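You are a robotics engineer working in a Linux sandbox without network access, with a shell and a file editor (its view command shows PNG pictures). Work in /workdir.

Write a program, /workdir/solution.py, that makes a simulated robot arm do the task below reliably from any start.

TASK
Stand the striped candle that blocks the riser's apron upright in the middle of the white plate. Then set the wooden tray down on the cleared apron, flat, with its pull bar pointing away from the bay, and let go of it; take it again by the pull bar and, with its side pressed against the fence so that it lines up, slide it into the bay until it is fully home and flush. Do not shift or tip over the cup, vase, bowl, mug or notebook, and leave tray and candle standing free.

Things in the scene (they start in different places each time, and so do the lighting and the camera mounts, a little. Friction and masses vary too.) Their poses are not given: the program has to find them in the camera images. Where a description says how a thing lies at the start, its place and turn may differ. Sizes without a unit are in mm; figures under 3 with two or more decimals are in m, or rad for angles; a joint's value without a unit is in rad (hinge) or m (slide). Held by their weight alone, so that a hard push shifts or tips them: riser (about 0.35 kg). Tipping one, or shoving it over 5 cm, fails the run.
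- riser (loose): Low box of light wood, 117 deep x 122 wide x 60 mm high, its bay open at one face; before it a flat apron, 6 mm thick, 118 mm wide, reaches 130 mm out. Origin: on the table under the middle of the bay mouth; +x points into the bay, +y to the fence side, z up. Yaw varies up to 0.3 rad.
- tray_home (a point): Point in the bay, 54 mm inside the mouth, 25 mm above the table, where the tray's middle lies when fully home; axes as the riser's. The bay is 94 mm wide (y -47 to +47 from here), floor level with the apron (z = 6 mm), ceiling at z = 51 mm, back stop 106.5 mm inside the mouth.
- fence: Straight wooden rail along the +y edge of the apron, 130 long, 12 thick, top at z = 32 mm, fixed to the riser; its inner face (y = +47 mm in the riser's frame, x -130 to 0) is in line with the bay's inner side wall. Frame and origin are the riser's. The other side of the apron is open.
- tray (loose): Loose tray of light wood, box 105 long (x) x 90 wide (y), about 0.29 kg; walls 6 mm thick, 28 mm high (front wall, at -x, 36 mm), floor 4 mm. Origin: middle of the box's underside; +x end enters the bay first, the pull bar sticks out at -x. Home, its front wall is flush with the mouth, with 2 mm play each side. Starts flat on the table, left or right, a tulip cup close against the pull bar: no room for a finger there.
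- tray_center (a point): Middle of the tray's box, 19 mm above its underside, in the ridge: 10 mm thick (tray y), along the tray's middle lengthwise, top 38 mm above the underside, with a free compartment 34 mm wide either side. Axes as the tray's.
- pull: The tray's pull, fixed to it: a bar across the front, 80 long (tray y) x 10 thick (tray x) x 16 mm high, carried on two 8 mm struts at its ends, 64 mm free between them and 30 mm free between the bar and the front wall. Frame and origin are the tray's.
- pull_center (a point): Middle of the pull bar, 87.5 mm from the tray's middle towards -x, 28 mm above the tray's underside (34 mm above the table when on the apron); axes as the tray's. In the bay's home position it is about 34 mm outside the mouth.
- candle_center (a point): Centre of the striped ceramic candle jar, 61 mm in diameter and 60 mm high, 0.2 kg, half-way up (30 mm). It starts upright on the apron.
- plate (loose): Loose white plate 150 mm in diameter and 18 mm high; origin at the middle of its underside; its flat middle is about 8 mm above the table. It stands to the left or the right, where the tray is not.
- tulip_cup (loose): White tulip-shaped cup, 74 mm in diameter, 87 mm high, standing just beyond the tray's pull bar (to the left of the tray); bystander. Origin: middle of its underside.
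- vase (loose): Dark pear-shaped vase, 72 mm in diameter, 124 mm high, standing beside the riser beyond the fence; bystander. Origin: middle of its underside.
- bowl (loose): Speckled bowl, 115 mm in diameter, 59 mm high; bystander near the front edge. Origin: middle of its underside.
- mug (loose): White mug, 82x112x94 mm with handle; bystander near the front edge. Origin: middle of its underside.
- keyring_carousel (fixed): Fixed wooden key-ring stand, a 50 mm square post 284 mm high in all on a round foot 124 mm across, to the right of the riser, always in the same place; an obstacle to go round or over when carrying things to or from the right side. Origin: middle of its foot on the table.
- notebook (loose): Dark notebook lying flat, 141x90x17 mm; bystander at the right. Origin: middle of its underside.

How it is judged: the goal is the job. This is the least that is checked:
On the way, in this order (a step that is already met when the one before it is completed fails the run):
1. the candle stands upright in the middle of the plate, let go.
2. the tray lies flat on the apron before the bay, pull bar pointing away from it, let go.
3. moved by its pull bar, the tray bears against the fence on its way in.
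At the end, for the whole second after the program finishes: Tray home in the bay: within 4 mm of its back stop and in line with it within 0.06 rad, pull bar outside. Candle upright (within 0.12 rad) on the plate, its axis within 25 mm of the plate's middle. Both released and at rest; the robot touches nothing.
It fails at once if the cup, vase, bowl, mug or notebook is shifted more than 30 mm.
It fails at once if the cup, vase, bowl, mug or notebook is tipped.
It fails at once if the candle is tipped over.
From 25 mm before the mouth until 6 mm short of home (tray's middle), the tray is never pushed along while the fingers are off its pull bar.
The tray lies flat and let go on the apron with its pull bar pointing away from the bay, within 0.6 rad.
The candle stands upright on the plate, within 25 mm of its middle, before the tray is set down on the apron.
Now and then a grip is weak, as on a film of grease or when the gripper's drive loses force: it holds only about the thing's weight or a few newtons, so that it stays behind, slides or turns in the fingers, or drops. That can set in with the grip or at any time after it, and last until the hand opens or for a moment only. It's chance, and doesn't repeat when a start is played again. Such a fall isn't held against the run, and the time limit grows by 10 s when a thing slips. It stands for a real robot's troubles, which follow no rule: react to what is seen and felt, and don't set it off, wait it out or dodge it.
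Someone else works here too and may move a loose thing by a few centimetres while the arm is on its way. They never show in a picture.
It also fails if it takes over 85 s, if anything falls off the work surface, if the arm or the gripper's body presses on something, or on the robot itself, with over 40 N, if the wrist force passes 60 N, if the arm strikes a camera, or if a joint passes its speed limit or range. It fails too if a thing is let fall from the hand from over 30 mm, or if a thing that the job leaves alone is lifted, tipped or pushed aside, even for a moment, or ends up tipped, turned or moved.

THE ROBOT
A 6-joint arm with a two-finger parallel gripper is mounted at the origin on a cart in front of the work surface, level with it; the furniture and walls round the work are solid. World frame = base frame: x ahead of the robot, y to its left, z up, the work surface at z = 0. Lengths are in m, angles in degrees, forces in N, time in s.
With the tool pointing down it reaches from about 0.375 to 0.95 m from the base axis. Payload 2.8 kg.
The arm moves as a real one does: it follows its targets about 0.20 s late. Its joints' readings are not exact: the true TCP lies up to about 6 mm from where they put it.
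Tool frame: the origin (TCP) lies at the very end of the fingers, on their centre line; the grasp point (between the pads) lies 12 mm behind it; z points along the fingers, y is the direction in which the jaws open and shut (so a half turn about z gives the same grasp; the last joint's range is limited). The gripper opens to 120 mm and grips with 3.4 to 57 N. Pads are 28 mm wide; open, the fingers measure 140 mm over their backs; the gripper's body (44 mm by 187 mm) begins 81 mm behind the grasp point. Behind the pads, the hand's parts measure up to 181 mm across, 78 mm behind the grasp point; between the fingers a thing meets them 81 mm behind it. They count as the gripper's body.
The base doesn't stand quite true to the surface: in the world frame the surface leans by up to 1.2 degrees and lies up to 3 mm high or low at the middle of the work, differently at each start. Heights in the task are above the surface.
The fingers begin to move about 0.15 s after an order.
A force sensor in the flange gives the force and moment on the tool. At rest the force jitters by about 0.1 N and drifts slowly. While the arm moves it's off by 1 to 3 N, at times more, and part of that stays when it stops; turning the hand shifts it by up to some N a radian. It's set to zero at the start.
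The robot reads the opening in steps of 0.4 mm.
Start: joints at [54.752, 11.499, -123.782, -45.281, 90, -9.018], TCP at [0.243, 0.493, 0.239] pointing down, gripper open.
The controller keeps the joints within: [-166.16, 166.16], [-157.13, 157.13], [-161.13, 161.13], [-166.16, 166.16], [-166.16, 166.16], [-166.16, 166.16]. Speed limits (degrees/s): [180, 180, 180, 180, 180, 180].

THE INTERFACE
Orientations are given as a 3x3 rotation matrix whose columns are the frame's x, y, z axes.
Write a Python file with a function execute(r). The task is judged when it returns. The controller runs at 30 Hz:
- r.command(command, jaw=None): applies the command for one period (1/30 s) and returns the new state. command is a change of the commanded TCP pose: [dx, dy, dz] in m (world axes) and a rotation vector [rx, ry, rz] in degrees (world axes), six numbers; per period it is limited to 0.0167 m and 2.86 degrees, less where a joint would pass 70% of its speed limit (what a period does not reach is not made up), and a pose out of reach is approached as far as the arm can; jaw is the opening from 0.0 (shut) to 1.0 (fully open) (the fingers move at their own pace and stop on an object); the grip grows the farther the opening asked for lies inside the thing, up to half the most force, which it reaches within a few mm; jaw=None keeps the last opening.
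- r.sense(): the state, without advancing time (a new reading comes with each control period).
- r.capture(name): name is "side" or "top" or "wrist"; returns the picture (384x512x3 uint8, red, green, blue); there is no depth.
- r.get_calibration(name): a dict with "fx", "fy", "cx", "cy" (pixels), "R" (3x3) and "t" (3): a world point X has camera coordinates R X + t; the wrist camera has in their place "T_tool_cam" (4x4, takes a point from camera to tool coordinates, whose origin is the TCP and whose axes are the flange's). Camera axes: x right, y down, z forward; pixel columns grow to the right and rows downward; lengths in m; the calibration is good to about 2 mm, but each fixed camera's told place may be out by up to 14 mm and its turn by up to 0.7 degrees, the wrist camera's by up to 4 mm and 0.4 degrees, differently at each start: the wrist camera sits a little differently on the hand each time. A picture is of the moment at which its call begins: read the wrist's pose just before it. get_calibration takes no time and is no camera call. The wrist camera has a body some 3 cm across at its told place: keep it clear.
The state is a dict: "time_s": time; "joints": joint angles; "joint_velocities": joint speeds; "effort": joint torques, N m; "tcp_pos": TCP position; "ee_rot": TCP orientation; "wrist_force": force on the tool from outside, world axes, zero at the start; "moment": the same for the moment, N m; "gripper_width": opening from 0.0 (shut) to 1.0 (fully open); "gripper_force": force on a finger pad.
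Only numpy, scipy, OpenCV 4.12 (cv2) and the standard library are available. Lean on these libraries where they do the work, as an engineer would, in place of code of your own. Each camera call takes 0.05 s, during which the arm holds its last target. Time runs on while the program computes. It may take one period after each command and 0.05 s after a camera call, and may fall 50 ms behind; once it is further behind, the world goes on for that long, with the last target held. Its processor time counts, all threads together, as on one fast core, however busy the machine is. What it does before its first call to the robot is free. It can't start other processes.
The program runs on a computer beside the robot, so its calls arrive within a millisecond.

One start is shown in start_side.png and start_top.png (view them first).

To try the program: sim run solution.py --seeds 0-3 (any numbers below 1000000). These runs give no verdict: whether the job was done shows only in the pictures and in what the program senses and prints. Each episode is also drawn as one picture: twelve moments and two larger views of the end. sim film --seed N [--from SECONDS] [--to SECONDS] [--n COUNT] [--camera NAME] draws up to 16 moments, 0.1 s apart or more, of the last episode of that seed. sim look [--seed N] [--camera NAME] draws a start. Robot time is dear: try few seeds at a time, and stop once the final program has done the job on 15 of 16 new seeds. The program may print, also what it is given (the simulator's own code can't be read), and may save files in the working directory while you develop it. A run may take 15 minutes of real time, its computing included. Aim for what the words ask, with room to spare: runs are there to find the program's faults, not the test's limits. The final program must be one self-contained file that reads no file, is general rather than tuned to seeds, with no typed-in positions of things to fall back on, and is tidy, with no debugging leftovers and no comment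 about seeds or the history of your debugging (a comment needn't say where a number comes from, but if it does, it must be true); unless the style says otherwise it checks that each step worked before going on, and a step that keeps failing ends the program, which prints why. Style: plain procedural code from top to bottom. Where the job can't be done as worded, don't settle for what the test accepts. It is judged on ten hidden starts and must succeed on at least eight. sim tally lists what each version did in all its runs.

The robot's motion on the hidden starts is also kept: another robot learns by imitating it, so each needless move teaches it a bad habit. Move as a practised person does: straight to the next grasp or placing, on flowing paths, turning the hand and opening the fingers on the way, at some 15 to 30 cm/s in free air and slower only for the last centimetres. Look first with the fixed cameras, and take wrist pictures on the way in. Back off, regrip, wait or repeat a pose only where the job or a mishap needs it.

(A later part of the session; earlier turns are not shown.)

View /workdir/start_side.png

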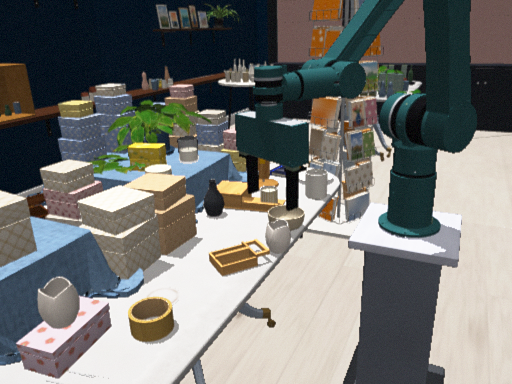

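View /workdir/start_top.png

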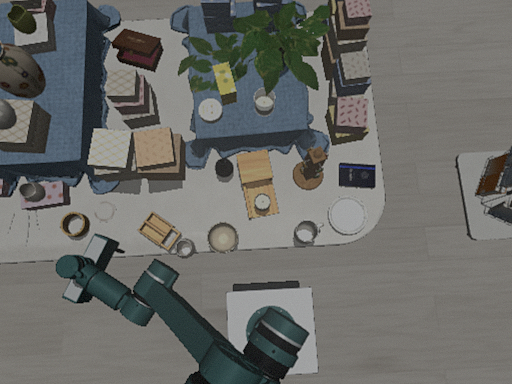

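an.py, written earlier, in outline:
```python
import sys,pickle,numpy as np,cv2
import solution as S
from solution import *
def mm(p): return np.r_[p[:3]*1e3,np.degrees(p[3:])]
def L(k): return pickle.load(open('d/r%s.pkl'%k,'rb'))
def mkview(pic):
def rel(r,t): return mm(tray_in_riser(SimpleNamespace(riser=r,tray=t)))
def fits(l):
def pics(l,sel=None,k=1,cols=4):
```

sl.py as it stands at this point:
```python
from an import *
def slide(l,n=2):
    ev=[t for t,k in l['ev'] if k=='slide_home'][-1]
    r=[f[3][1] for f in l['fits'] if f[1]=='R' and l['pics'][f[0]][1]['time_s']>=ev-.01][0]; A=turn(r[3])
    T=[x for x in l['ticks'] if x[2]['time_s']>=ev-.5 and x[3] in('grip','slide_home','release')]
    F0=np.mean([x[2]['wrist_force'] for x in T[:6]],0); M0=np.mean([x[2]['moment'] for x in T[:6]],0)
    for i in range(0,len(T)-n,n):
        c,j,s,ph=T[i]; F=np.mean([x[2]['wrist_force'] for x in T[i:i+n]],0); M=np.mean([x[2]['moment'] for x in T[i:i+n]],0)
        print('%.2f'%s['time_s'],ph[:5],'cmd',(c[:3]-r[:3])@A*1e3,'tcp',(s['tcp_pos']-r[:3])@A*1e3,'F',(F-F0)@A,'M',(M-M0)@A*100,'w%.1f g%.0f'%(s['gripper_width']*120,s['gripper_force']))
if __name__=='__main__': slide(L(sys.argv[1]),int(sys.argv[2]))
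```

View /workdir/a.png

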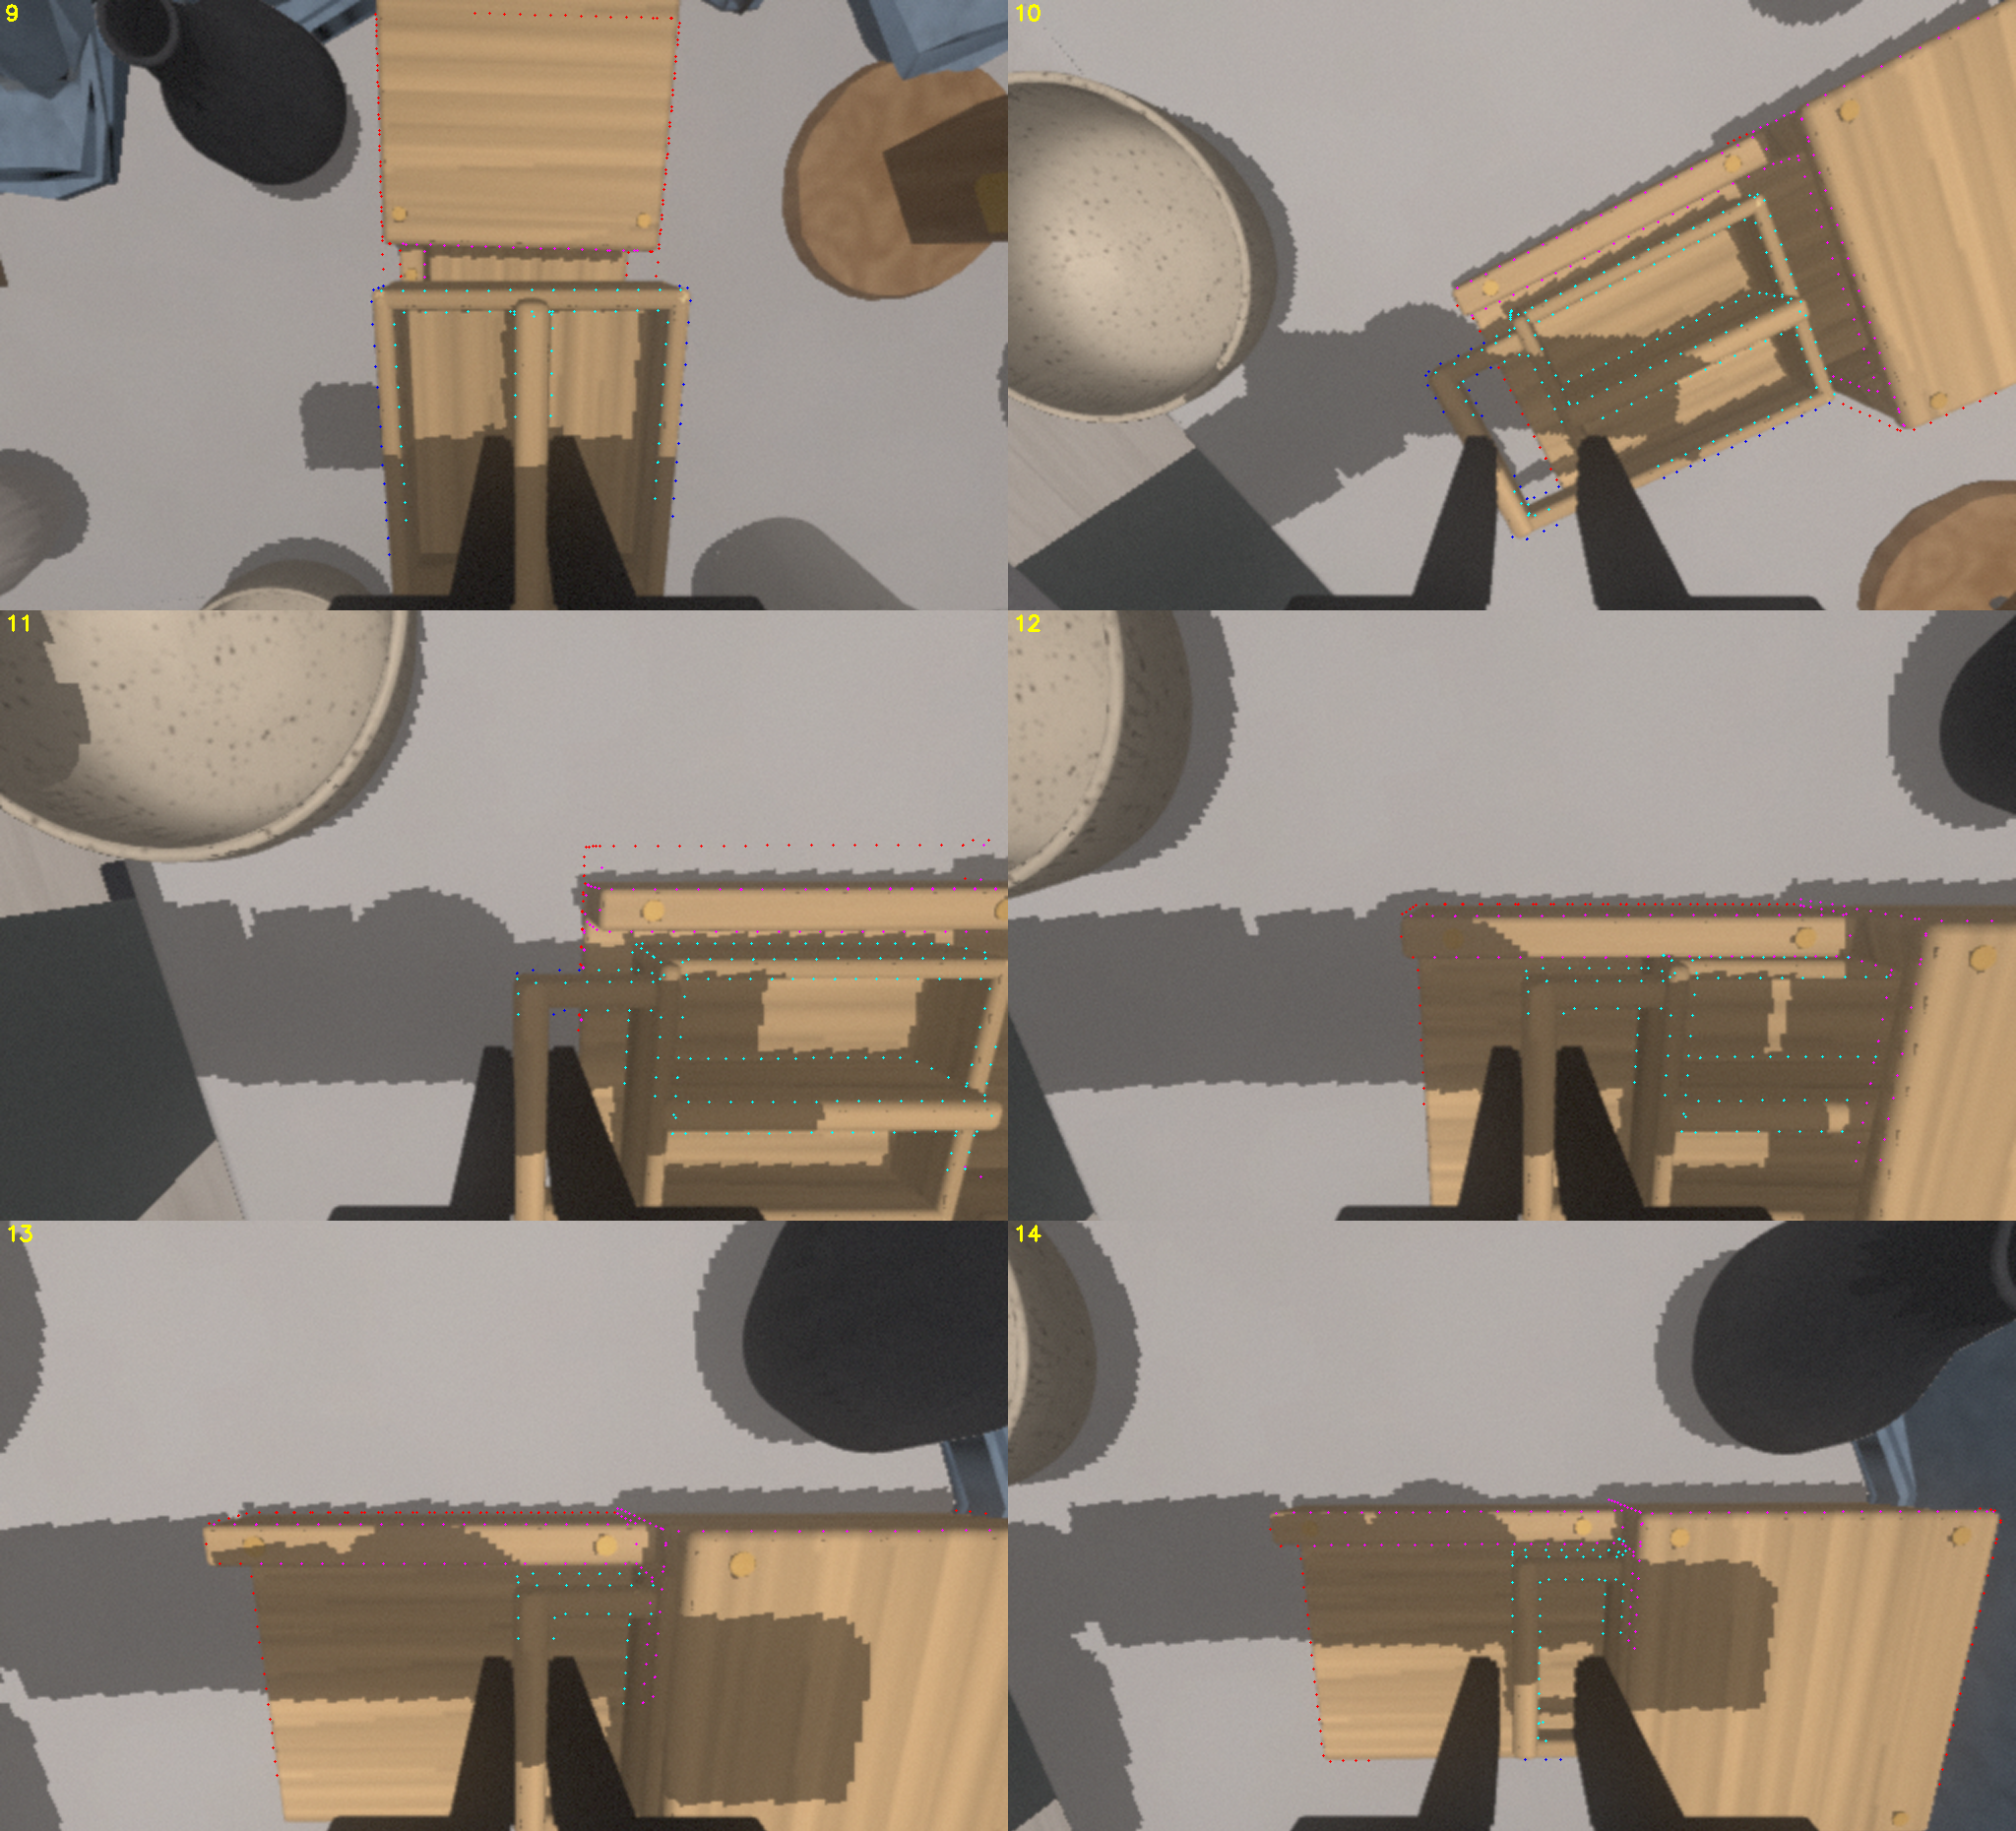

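```bash
cd /workdir && export OPENBLAS_NUM_THREADS=1; cat sl.py; cat > fx.py <<'E'
from an import *
import matplotlib
E
python3 -c "import matplotlib; print(matplotlib.__version__)"; cat > fx.py <<'E'
from an import *
ks=list(map(int,sys.argv[1:])); O=[]
for k in ks:
    l=L(k); ev=[t for t,n in l['ev'] if n=='slide_home']
    if not ev: continue
    r=[f for f in l['fits'] if f[1]=='R' and l['pics'][f[0]][4]=='pick_pull'][0][3][1]; A=turn(r[3])
    rl=[t for t,n in l['ev'] if n=='release' and t>ev[0]][0]
    T=[x for x in l['ticks'] if ev[0]-.5<=x[2]['time_s']<=rl+.3]
    M0=np.mean([x[2]['moment'] for x in T[:6]],0); F0=np.mean([x[2]['wrist_force'] for x in T[:6]],0)
    I=np.full((330,660,3),255,np.uint8)
    for y in range(-10,21,5): cv2.line(I,(0,220-y*10),(660,220-y*10),(200,200,200) if y else (0,0,0))
    t=np.array([x[2]['time_s']-ev[0]+.5 for x in T])
    X=np.array([(x[2]['tcp_pos']-r[:3])@A[:,0] for x in T])*1e3+87.5; C=np.array([(x[0][:3]-r[:3])@A[:,0] for x in T])*1e3+87.5
    F=np.array([(x[2]['wrist_force']-F0)@A for x in T]); M=np.array([(x[2]['moment']-M0)@A for x in T])
    for v,c in ((-F[:,0],(255,0,0)),(-M[:,1]/.18,(255,0,255)),(F[:,2],(0,150,0)),(-M[:,0]/.18,(0,200,200)),(X-45,(0,0,255)),(C-45,(120,120,255))):
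        cv2.polylines(I,[np.c_[t*110,220-v*10].astype(np.int32)],0,c)
    cv2.putText(I,str(k),(5,20),0,.7,(0,0,0),2); O.append(I)
while len(O)%3: O.append(O[0]*0)
cv2.imwrite('a.png',np.vstack([np.hstack(O[i:i+3]) for i in range(0,len(O),3)])[...,::-1])
E
python3 fx.py 35 36 37 38 39 40 26 27 28 29 30 31 32
```

View /workdir/a.png

```text
from an import *
def slide(l,n=2):
    ev=[t for t,k in l['ev'] if k=='slide_home'][-1]
    r=[f[3][1] for f in l['fits'] if f[1]=='R' and l['pics'][f[0]][1]['time_s']>=ev-.01][0]; A=turn(r[3])
    T=[x for x in l['ticks'] if x[2]['time_s']>=ev-.5 and x[3] in('grip','slide_home','release')]
    F0=np.mean([x[2]['wrist_force'] for x in T[:6]],0); M0=np.mean([x[2]['moment'] for x in T[:6]],0)
    for i in range(0,len(T)-n,n):
        c,j,s,ph=T[i]; F=np.mean([x[2]['wrist_force'] for x in T[i:i+n]],0); M=np.mean([x[2]['moment'] for x in T[i:i+n]],0)
        print('%.2f'%s['time_s'],ph[:5],'cmd',(c[:3]-r[:3])@A*1e3,'tcp',(s['tcp_pos']-r[:3])@A*1e3,'F',(F-F0)@A,'M',(M-M0)@A*100,'w%.1f g%.0f'%(s['gripper_width']*120,s['gripper_force']))
if __name__=='__main__': slide(L(sys.argv[1]),int(sys.argv[2]))
Traceback (most recent call last):
  File "<string>", line 1, in <module>
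    import matplotlib; print(matplotlib.__version__)
    ^^^^^^^^^^^^^^^^^
ModuleNotFoundError: No module named 'matplotlib'
```

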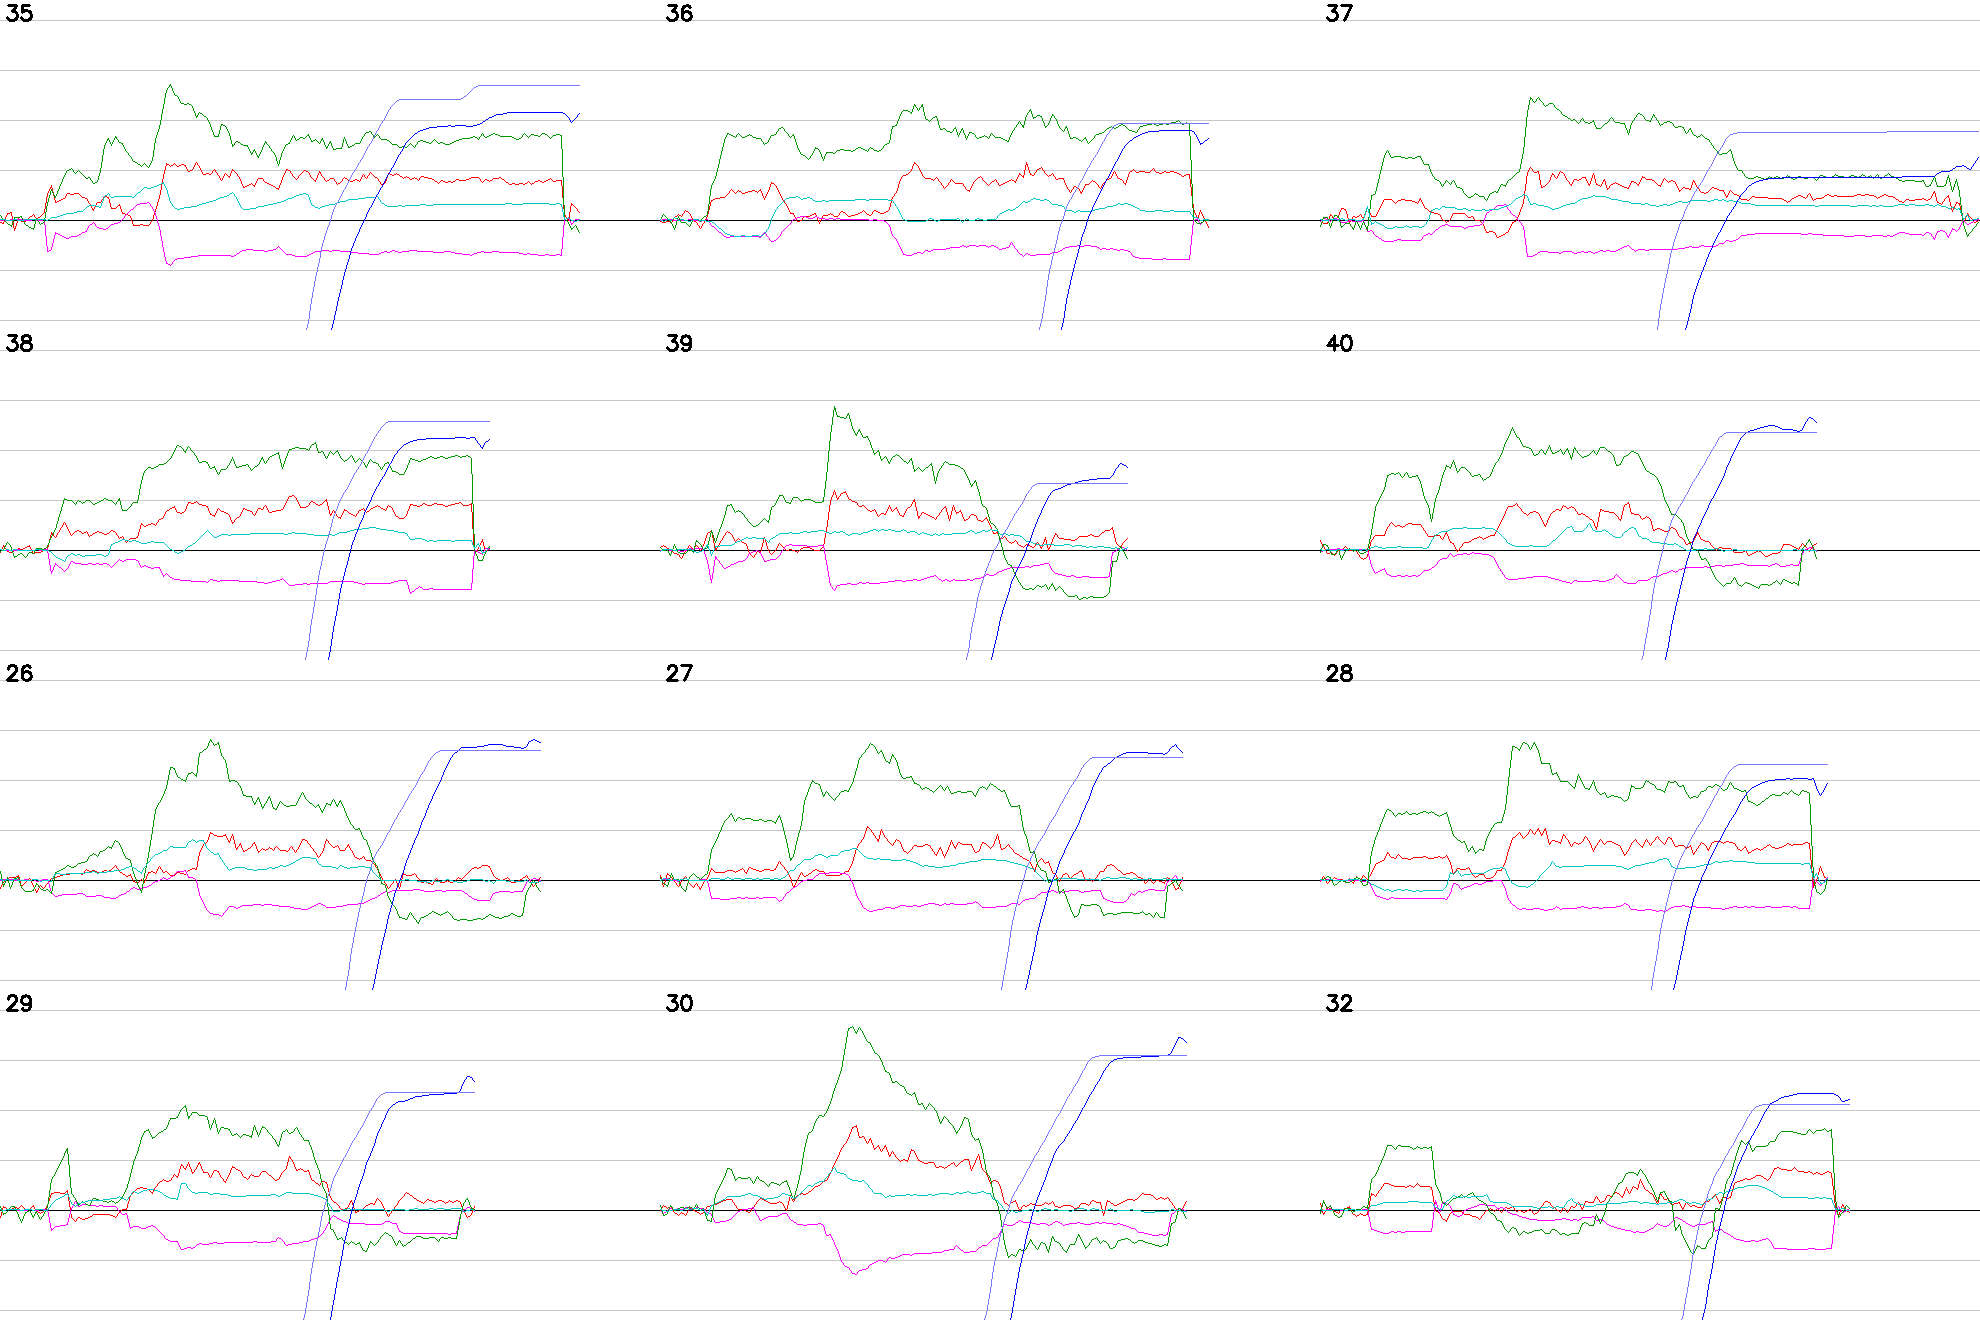

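```bash
cd /workdir && export OPENBLAS_NUM_THREADS=1; python3 -c "
from an import *
for k in 26,28,32,35,36,37,38,39,40:
  l=L(k); out=[]
  for t,n in l['ev']:
    if n in('grip','release'):
      c,j,s,ph=[x for x in l['ticks'] if x[2]['time_s']>=t+.2][0]; R=s['ee_rot']
      out.append('%s %s %.1f'%(n[0],(s['tcp_pos']-c[:3])*1e3,np.degrees(wrap(np.arctan2(R[1,0],R[0,0])-c[3]))))
  print(k,*out)
l=L(37); print(' '.join('%s@%.1f'%(n,t) for t,n in l['ev']))
T=l['ticks']
for i in range(0,len(T)-6,12):
  c=T[i][0]; s=T[i+6][2]; print('%.1f'%s['time_s'],T[i][3],mm(c),(s['tcp_pos']-c[:3])*1e3,s['joints'],np.degrees(s['ee_rot'][:2,2]))
"
```

```text
26 g [-1.3  0.3 -0.2] -0.0 r [ 0.8  0.3 -0.2] -0.0 g [0.3 0.4 1.3] 0.0 r [-0.3  0.8 -1.4] -0.0 g [-0.5  0.6  0.3] 0.1 r [ 0.3  0.2 -0.8] -0.0 g [-0.3 -0.4  0.8] -0.0 r [1.  0.3 0.3] -0.0
28 g [-1.5 -0.4 -0.1] -0.2 r [ 0.6  0.8 -1. ] -0.0 g [-0.6  1.2 -0. ] -0.0 r [ 0.7  1.  -1.5] 0.1 g [0.3 0.5 1.6] -0.1 r [-2.4  0.2 -3.2] -0.0
32 g [0.  0.4 0.2] -0.0 r [-0.2  0.2 -1. ] 0.0 g [0.1 0.4 0.4] -0.0 g [1.1 0.1 1.5] -0.0 r [0.9 0.6 0.2] 0.0
35 g [-1.2  0.5  0.5] -0.1 r [ 1.   0.8 -1. ] 0.0 g [0.1 0.4 0.5] 0.0 r [ 0.8  0.5 -1.2] 0.0 g [ 0.6 -0.2  1.4] -0.2 r [-2.7  3.9 -3.1] 0.3
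36 g [-0.2  0.3  0.2] -0.0 r [ 0.7 -0.3 -0.9] -0.0 g [-0.5  1.   0.4] 0.1 r [ 0.9 -0.7 -1.5] -0.1 g [0.  2.1 1.7] 0.3 r [-1.2 -3.  -3. ] -0.2
37 g [-0.7  0.6  0. ] 0.0 r [1.  0.1 2.4] -0.0 g [-0.2  0.5 -0.4] 0.0 r [ 0.9  0.8 -0.9] 0.0 g [-0.1  0.7  0.1] 0.0 r [ 1.4  0.2 -0.9] 0.0 g [0.3 1.2 1.7] 0.0 r [-3.9  0.8 -3.1] 0.0 g [0.2 0.1 0.9] -0.0 r [-2.9 -1.5 -1.2] -0.1
38 g [-0.2  0.1  0.1] -0.0 r [ 1.1  1.  -0.7] 0.0 g [-0.2  0.5  0.3] -0.0 r [ 0.6  0.7 -0.8] 0.0 g [0.7 0.2 1.4] -0.0 r [-2.2 -0.3 -2.6] -0.0
39 g [-1.4  0.7 -0.3] 0.0 r [ 1.1 -0.5 -0.9] -0.0 g [-0.2 -0.1  0.2] 0.0 r [ 0.9 -0.1 -0.7] -0.0 g [ 0.5 -0.9  1.8] -0.3 r [1.5 0.5 0.9] 0.0
40 g [0.2 0.3 0.5] -0.0 r [ 0.7 -1.  -0.9] -0.0 g [0.1 0.4 0.5] -0.0 r [ 1.1  0.3 -0.9] -0.0 g [0.3 1.5 1.7] 0.2 r [ 1.  -0.4  0.3] -0.1
pick_candle@0.0 reach_in@3.6 grip@4.4 release@4.9 reach_in@5.2 grip@5.5 place_candle@6.1 set_down@8.8 release@10.0 pick_tray@10.6 reach_in@14.2 grip@15.0 place_tray@15.7 set_down@18.1 release@19.5 pick_pull@19.8 reach_in@21.7 grip@22.3 slide_home@22.6 release@27.8 pick_pull@29.6 reach_in@30.2 grip@30.8 slide_home@31.1 release@33.2
0.6 pick_candle [243.  493.  239.   63.8] [-2.6 -3.4 -6.8] [  54.7   11.8 -124.1  -45.    90.    -9. ] [-0.5 -0.7]
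1.0 pick_candle [268.9 444.5 228.8  57.2] [ 1.5 -3.3 -2.7] [  48.9    9.2 -129.4  -48.3   90.    -8. ] [-0.2 -0.2]
1.4 pick_candle [318.7 351.3 209.1  48. ] [ 1.2 -1.5 -1.8] [  37.1    6.8 -137.1  -53.7   90.   -10.6] [-0.2 -0.1]
1.8 pick_candle [368.5 258.2 189.5  38.8] [ 2.5 -0.5  2.5] [  23.8    6.9 -141.8  -59.1   90.   -14.6] [0.3 0.1]
2.2 pick_candle [418.3 165.  169.9  29.5] [ 1.9 -0.6  2.1] [  10.4   10.7 -143.   -64.    90.   -18.8] [0.3 0. ]
2.6 pick_candle [468.1  71.9 150.2  20.3] [-2.  -0.6 -0.1] [  -1.8   16.9 -140.4  -67.2   90.   -21.7] [-0.1 -0. ]
3.1 pick_candle [494.   23.4 116.2  13.8] [-2.5  1.5 -3.8] [  -7.2   25.9 -138.1  -74.    90.   -21.1] [-0.  0.]
3.5 pick_candle [494.   23.3  87.   13.7] [-0.7 -0.6  0.9] [  -7.4   30.8 -138.   -78.8   90.   -21.1] [-0.  0.]
3.9 reach_in [492.7  -4.2  86.7  12.2] [ 2.4  1.6 -0.7] [ -10.3   31.4 -138.   -79.7   90.   -22.6] [ 0.3 -0.1]
4.3 reach_in [492.7  -4.6  54.9  12.2] [-1.8  0.9 -2.6] [ -10.5   37.8 -138.   -85.5   90.   -22.8] [-0.2  0. ]
4.7 grip [492.7  -4.6  38.5  12.2] [-0.2  0.3 -0.1] [ -10.5   40.8 -137.5  -88.3   89.9  -22.8] [-0.  -0.1]
5.1 pick_candle [492.7  -4.6  45.5  12.2] [ 2.3  0.2 -1.5] [ -10.5   39.9 -137.4  -87.7   90.   -22.8] [ 0.3 -0.1]
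5.5 reach_in [492.7  -4.6  40.1  12.2] [ 0.3  0.3 -0.3] [ -10.6   40.5 -137.5  -88.    90.   -22.8] [ 0. -0.]
5.9 grip [492.7  -4.6  38.5  12.2] [-0.   0.4 -0.4] [ -10.6   40.9 -137.5  -88.3   90.   -22.8] [-0.  0.]
6.3 pick_candle [492.7  -4.6  61.3  12.2] [2.1 0.1 1.9] [ -10.6   35.8 -137.7  -83.6   90.   -22.8] [ 0.1 -0. ]
6.7 place_candle [492.5  -3.5 139.6  12.2] [-2.4  0.3 -2.9] [ -10.5   20.9 -137.8  -68.5   89.9  -22.5] [-0.3 -0. ]
7.1 place_candle [483.1  68.5 168.9  10.8] [-1.1 -0.8 -3.4] [  -2.2   15.3 -137.5  -62.7   90.   -12.7] [-0.1  0. ]
7.5 place_candle [469.1 174.7 168.9   9.2] [ 0.5 -2.   0.7] [  10.3   16.  -135.5  -61.7   90.     1.3] [0.2 0. ]
7.9 place_candle [455.1 280.9 168.9   7.6] [0.3 1.4 0.3] [  22.5   19.4 -129.8  -59.3   90.    15.3] [0.1 0.1]
8.3 place_candle [438.1 353.8 168.9   6. ] [ 1.2 -7.4 -1. ] [  29.4   21.7 -125.9  -57.7   90.    23.5] [0. 0.]
8.8 place_candle [432.2 342.6 124.3   5.7] [ 0.6  0.9 -7.6] [  29.5   28.9 -128.1  -66.8   90.    23.7] [-0.1 -0.1]
9.2 set_down [432.7 342.2  76.6   5.7] [ 0.7  1.7 -1.2] [  29.5   35.8 -128.3  -74.2   90.    23.7] [0.1 0. ]
9.6 set_down [432.7 342.2  45.1   5.7] [-2.7 -0.1 -0.8] [  29.5   40.7 -128.3  -78.8   90.    23.7] [-0.2 -0.1]
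10.0 set_down [432.7 342.2  39.9   5.7] [ 0.1  0.4 -0.3] [  29.4   41.8 -128.   -79.8   90.    23.7] [0.1 0. ]
10.4 release [432.7 342.2  39.6   5.7] [ 0.6  0.7 -1.1] [  29.4   42.  -127.9  -80.    90.    23.6] [0.1 0.1]
10.8 place_candle [432.7 342.2  67.8   5.7] [2.1 1.5 3.3] [  29.4   36.6 -128.2  -74.9   90.    23.6] [0.1 0.1]
11.2 pick_tray [431.5 311.6 131.8  19.4] [ 3.5 -2.9 -0.8] [  26.1   25.4 -131.6  -67.5   90.     5.4] [0.5 0.3]
11.6 pick_tray [427.2 206.3 133.4  49.2] [ 1.5 -1.5 -0.2] [  15.1   20.6 -140.4  -70.8   90.   -34.6] [-0.1 -0. ]
12.0 pick_tray [422.8  99.4 133.4  78.9] [ 1.9 -1.5  0.1] [   1.6   17.8 -146.6  -74.2   90.   -77.8] [-0.1 -0. ]
12.4 pick_tray [418.4  -7.5 133.4 108.3] [ 2.1 -1.5  0.2] [ -13.1   16.7 -148.9  -75.6   90.  -120.6] [-0.1  0. ]
12.9 pick_tray [ 414.  -114.4  133.4  114. ] [  0.5 -14.3   3.3] [ -28.7   17.2 -147.2  -74.9   90.  -142.6] [ 0.4 -0.3]
13.3 pick_tray [ 409.6 -220.7  133.4  114. ] [0.9 0.5 3.4] [ -38.9   19.4 -142.2  -72.1   90.  -152.8] [ 0.4 -0.3]
13.7 pick_tray [ 408.1 -259.1   99.8  114. ] [-1.7  2.6 -7.3] [ -42.6   29.1 -139.9  -78.7   90.  -156.6] [-0.3  0.2]
14.1 pick_tray [ 408.1 -259.2   61.   114. ] [-0.5 -0.1  1.3] [ -42.8   35.7 -139.5  -85.    90.  -156.8] [-0.1  0.1]
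14.5 reach_in [ 404.2 -286.3   60.7  113.8] [ 1.   1.2 -1. ] [ -45.1   36.7 -137.6  -84.6   90.  -158.9] [ 0.2 -0.2]
14.9 reach_in [ 404.1 -286.7   27.4  113.8] [-0.4  1.1 -2.6] [ -45.3   43.4 -136.6  -89.7   90.  -159.1] [-0.2  0.2]
15.3 grip [ 404.1 -286.7   10.2  113.8] [ 0.5  0.7 -0.1] [ -45.4   46.4 -136.   -92.5   90.2 -159.1] [0.1 0.1]
15.7 pick_tray [ 404.1 -286.7   17.3  113.8] [ 1.3 -0.7  2. ] [ -45.3   44.6 -136.2  -90.8   90.  -159.1] [0. 0.]
16.1 place_tray [ 404.1 -286.7   93.   113.8] [ 2.5 -2.   0.5] [ -45.3   30.  -137.4  -77.7   90.  -159.1] [ 0.2 -0.2]
16.5 place_tray [ 397.7 -251.6  149.3   97.3] [ 1.4 -0.7 -1.6] [ -42.8   17.6 -140.9  -68.9   90.  -138.9] [ 0.3 -0.3]
16.9 place_tray [ 404.6 -154.6  149.4   66.8] [ 1.7 -1.4 -1.5] [ -32.4   14.3 -146.   -70.1   90.   -98.5] [-0.2  0.1]
17.4 place_tray [448.  -57.1 149.4  36.4] [ 2.  -1.4  1.5] [ -18.3   15.4 -143.5  -69.2   90.   -53.6] [ 0.3 -0.1]
17.8 place_tray [492.    6.1 131.6  12.7] [-2.7 -4.5 -9.3] [ -10.    23.7 -138.4  -72.    90.   -23.4] [-0.1  0. ]
18.2 place_tray [492.2   6.4  83.9  12.5] [-1.1 -2.1  1.9] [  -9.6   31.  -138.3  -79.2   90.   -22. ] [-0.2  0. ]
18.6 set_down [490.8   5.3  68.1  12.2] [ 0.2  0.4 -2.3] [  -9.4   35.2 -138.3  -83.5   90.   -21.7] [-0. -0.]
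19.0 set_down [490.8   5.3  26.2  12.2] [-0.8  0.6 -0.1] [  -9.4   43.1 -137.4  -90.3   90.   -21.6] [-0.2  0. ]
19.4 set_down [490.8   5.3  18.2  12.2] [ 0.3  0.4 -0.3] [  -9.4   45.  -137.   -92.    90.   -21.6] [ 0. -0.]
19.8 release [490.8   5.3  17.4  12.2] [ 2.   0.2 -0.4] [  -9.4   45.4 -136.9  -92.6   90.   -21.6] [ 0.3 -0.1]
20.2 pick_pull [490.8   5.3  38.1  12.2] [ 3.  -0.1  2.2] [  -9.5   40.6 -137.5  -88.3   90.   -21.6] [ 0.2 -0. ]
20.6 pick_pull [479.2   2.3  78.3  26.3] [ 2.6  2.7 -0.5] [  -9.7   32.7 -140.2  -83.3   90.   -37.3] [ 0.4 -0.1]
21.0 pick_pull [453.7  -4.2  78.3  57.2] [ 0.9  2.9 -0.8] [ -11.1   31.8 -144.2  -85.9   90.   -68.9] [-0.1  0. ]
21.5 pick_pull [428.2 -10.7  78.3  88.1] [ 0.2  2.3 -0.7] [ -12.7   31.6 -148.3  -89.9   90.  -102.9] [-0.1  0. ]
21.9 pick_pull [416.6 -13.7  59.6 102.2] [4.1 2.4 1.9] [ -13.4   36.4 -149.6  -96.4   90.  -115.3] [ 0.4 -0.1]
22.3 reach_in [419.7 -12.4  23.  102.2] [0.2 1.2 1.9] [ -13.4   45.5 -148.2 -103.8   90.  -115.5] [-0.  0.]
22.7 grip [419.7 -12.4  15.5 102.2] [0.9 1.  0.9] [ -13.4   47.9 -147.8 -105.9   90.  -115.6] [ 0.2 -0.1]
23.1 slide_home [420.   -9.2  16.9 102.1] [ 0.8 -1.8 -0.4] [ -13.3   47.9 -147.8 -105.9   89.9 -115.3] [ 0.2 -0.1]
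23.5 slide_home [418.4  -3.6  16.9 102. ] [ 2.6 -1.7 -0.4] [ -12.5   47.9 -147.8 -105.9   89.9 -114.4] [ 0.2 -0.1]
23.9 slide_home [419.7  -3.   16.8 102. ] [-0.   0.2 -0.4] [ -12.2   47.9 -147.9 -105.9   89.9 -114.1] [ 0.1 -0.2]
24.3 slide_home [444.6   2.1  17.2 102. ] [-2.8  0.3 -0.8] [ -10.9   46.5 -144.6 -101.1   89.9 -112.8] [-0.  -0.1]
24.7 slide_home [471.9   8.   17.9 102. ] [-3.2 -0.1 -1.4] [  -9.5   45.5 -140.4  -95.9   89.8 -111.5] [-0.1 -0.2]
25.2 slide_home [499.3  13.3  18.3 102. ] [-3.3  0.3 -1.9] [  -8.4   45.1 -136.1  -91.2   89.9 -110.3] [-0.1 -0.1]
25.6 slide_home [521.9  18.1  18.8 102. ] [-4.8 -0.2 -2.3] [  -7.5   45.1 -132.8  -87.8   89.9 -109.5] [-0.1 -0.1]
26.0 slide_home [529.5  19.2  18.9 102. ] [-5.   0.2 -2.4] [  -7.3   45.2 -131.5  -86.5   89.9 -109.2] [-0.2 -0.1]
26.4 slide_home [530.1  19.2  18.9 102. ] [-4.7  0.4 -2.4] [  -7.3   45.1 -131.4  -86.3   89.9 -109.2] [-0.2 -0.1]
26.9 slide_home [530.1  19.2  18.9 102. ] [-4.7  0.4 -2.4] [  -7.3   45.2 -131.4  -86.3   89.9 -109.2] [-0.2 -0.1]
27.3 slide_home [530.1  19.2  18.9 102. ] [-4.7  0.4 -2.4] [  -7.3   45.2 -131.4  -86.3   89.9 -109.2] [-0.2 -0.1]
27.7 slide_home [530.2  19.2  18.9 102. ] [-4.2  0.4 -2.4] [  -7.3   45.2 -131.3  -86.2   89.9 -109.2] [-0.2 -0. ]
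28.1 release [530.2  19.2  18.9 102. ] [-2.2  0.6 -2.2] [  -7.2   45.1 -131.   -85.8   90.  -109.2] [-0.3  0. ]
28.5  [530.2  19.2  60.8 102. ] [ 4.1 -0.2  3.4] [  -7.2   37.  -131.4  -78.8   90.  -109.2] [ 0.3 -0. ]
28.9  [530.2  19.2 131.2 102. ] [ 1.6  0.2 -1.8] [  -7.2   25.5 -131.7  -67.5   90.  -109.2] [ 0.3 -0. ]
29.4  [530.2  19.2 135.  102. ] [-0.6  0.7 -1.2] [  -7.2   24.5 -131.6  -66.    90.  -109.2] [-0.1  0. ]
29.8  [530.2  19.2 135.  102. ] [-0.   0.7 -0.6] [  -7.2   24.5 -131.6  -66.    90.  -109.2] [-0.  0.]
30.2 pick_pull [528.8  20.2  94.4 101.8] [ 4.9 -0.7  1.1] [  -7.2   31.5 -131.8  -73.7   90.  -108.9] [ 0.4 -0. ]
30.6 reach_in [528.8  20.   44.4 101.7] [-0.1  0.1  0.1] [  -7.2   40.2 -131.7  -81.7   90.  -108.9] [-0.1  0. ]
31.0 reach_in [528.8  20.   17.5 101.7] [0.2 0.1 0.9] [  -7.2   45.  -131.   -85.9   90.  -108.9] [-0.  0.]
31.5 slide_home [528.9  20.   18.2 101.7] [ 0.7  0.4 -0.4] [  -7.1   45.1 -130.9  -86.2   90.  -108.7] [ 0.1 -0.1]
31.9 slide_home [529.5  21.   18.2 102.4] [ 1.4  0.5 -0.3] [  -7.    45.2 -130.7  -86.    90.  -109.2] [ 0.1 -0. ]
32.3 slide_home [522.2  20.5  17.3 102.4] [3.  1.7 0.5] [  -7.    45.1 -131.6  -86.9   90.  -109.6] [ 0.1 -0. ]
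32.7 slide_home [529.8  22.3  17.1 102.4] [-1.1 -0.2  0.6] [  -7.    45.2 -131.1  -86.5   90.  -109.5] [0.2 0. ]
33.2 slide_home [532.1  23.4  17.1 102.4] [-1.3 -1.5  0.6] [  -7.    45.2 -130.8  -86.2   90.  -109.4] [0.2 0. ]
33.6 release [532.1  23.4  17.1 102.4] [-1.5 -0.5 -0.9] [  -6.9   45.3 -130.6  -85.8   90.  -109.3] [-0.1  0. ]
34.0  [532.1  23.4  48.8 102.4] [2.9 0.1 0.8] [  -6.8   39.6 -130.9  -80.6   90.  -109.2] [0.1 0. ]
34.4  [532.1  23.4  94.6 102.4] [ 1.3  0.4 -1.9] [  -6.8   31.8 -131.6  -73.5   90.  -109.2] [0.1 0. ]
```

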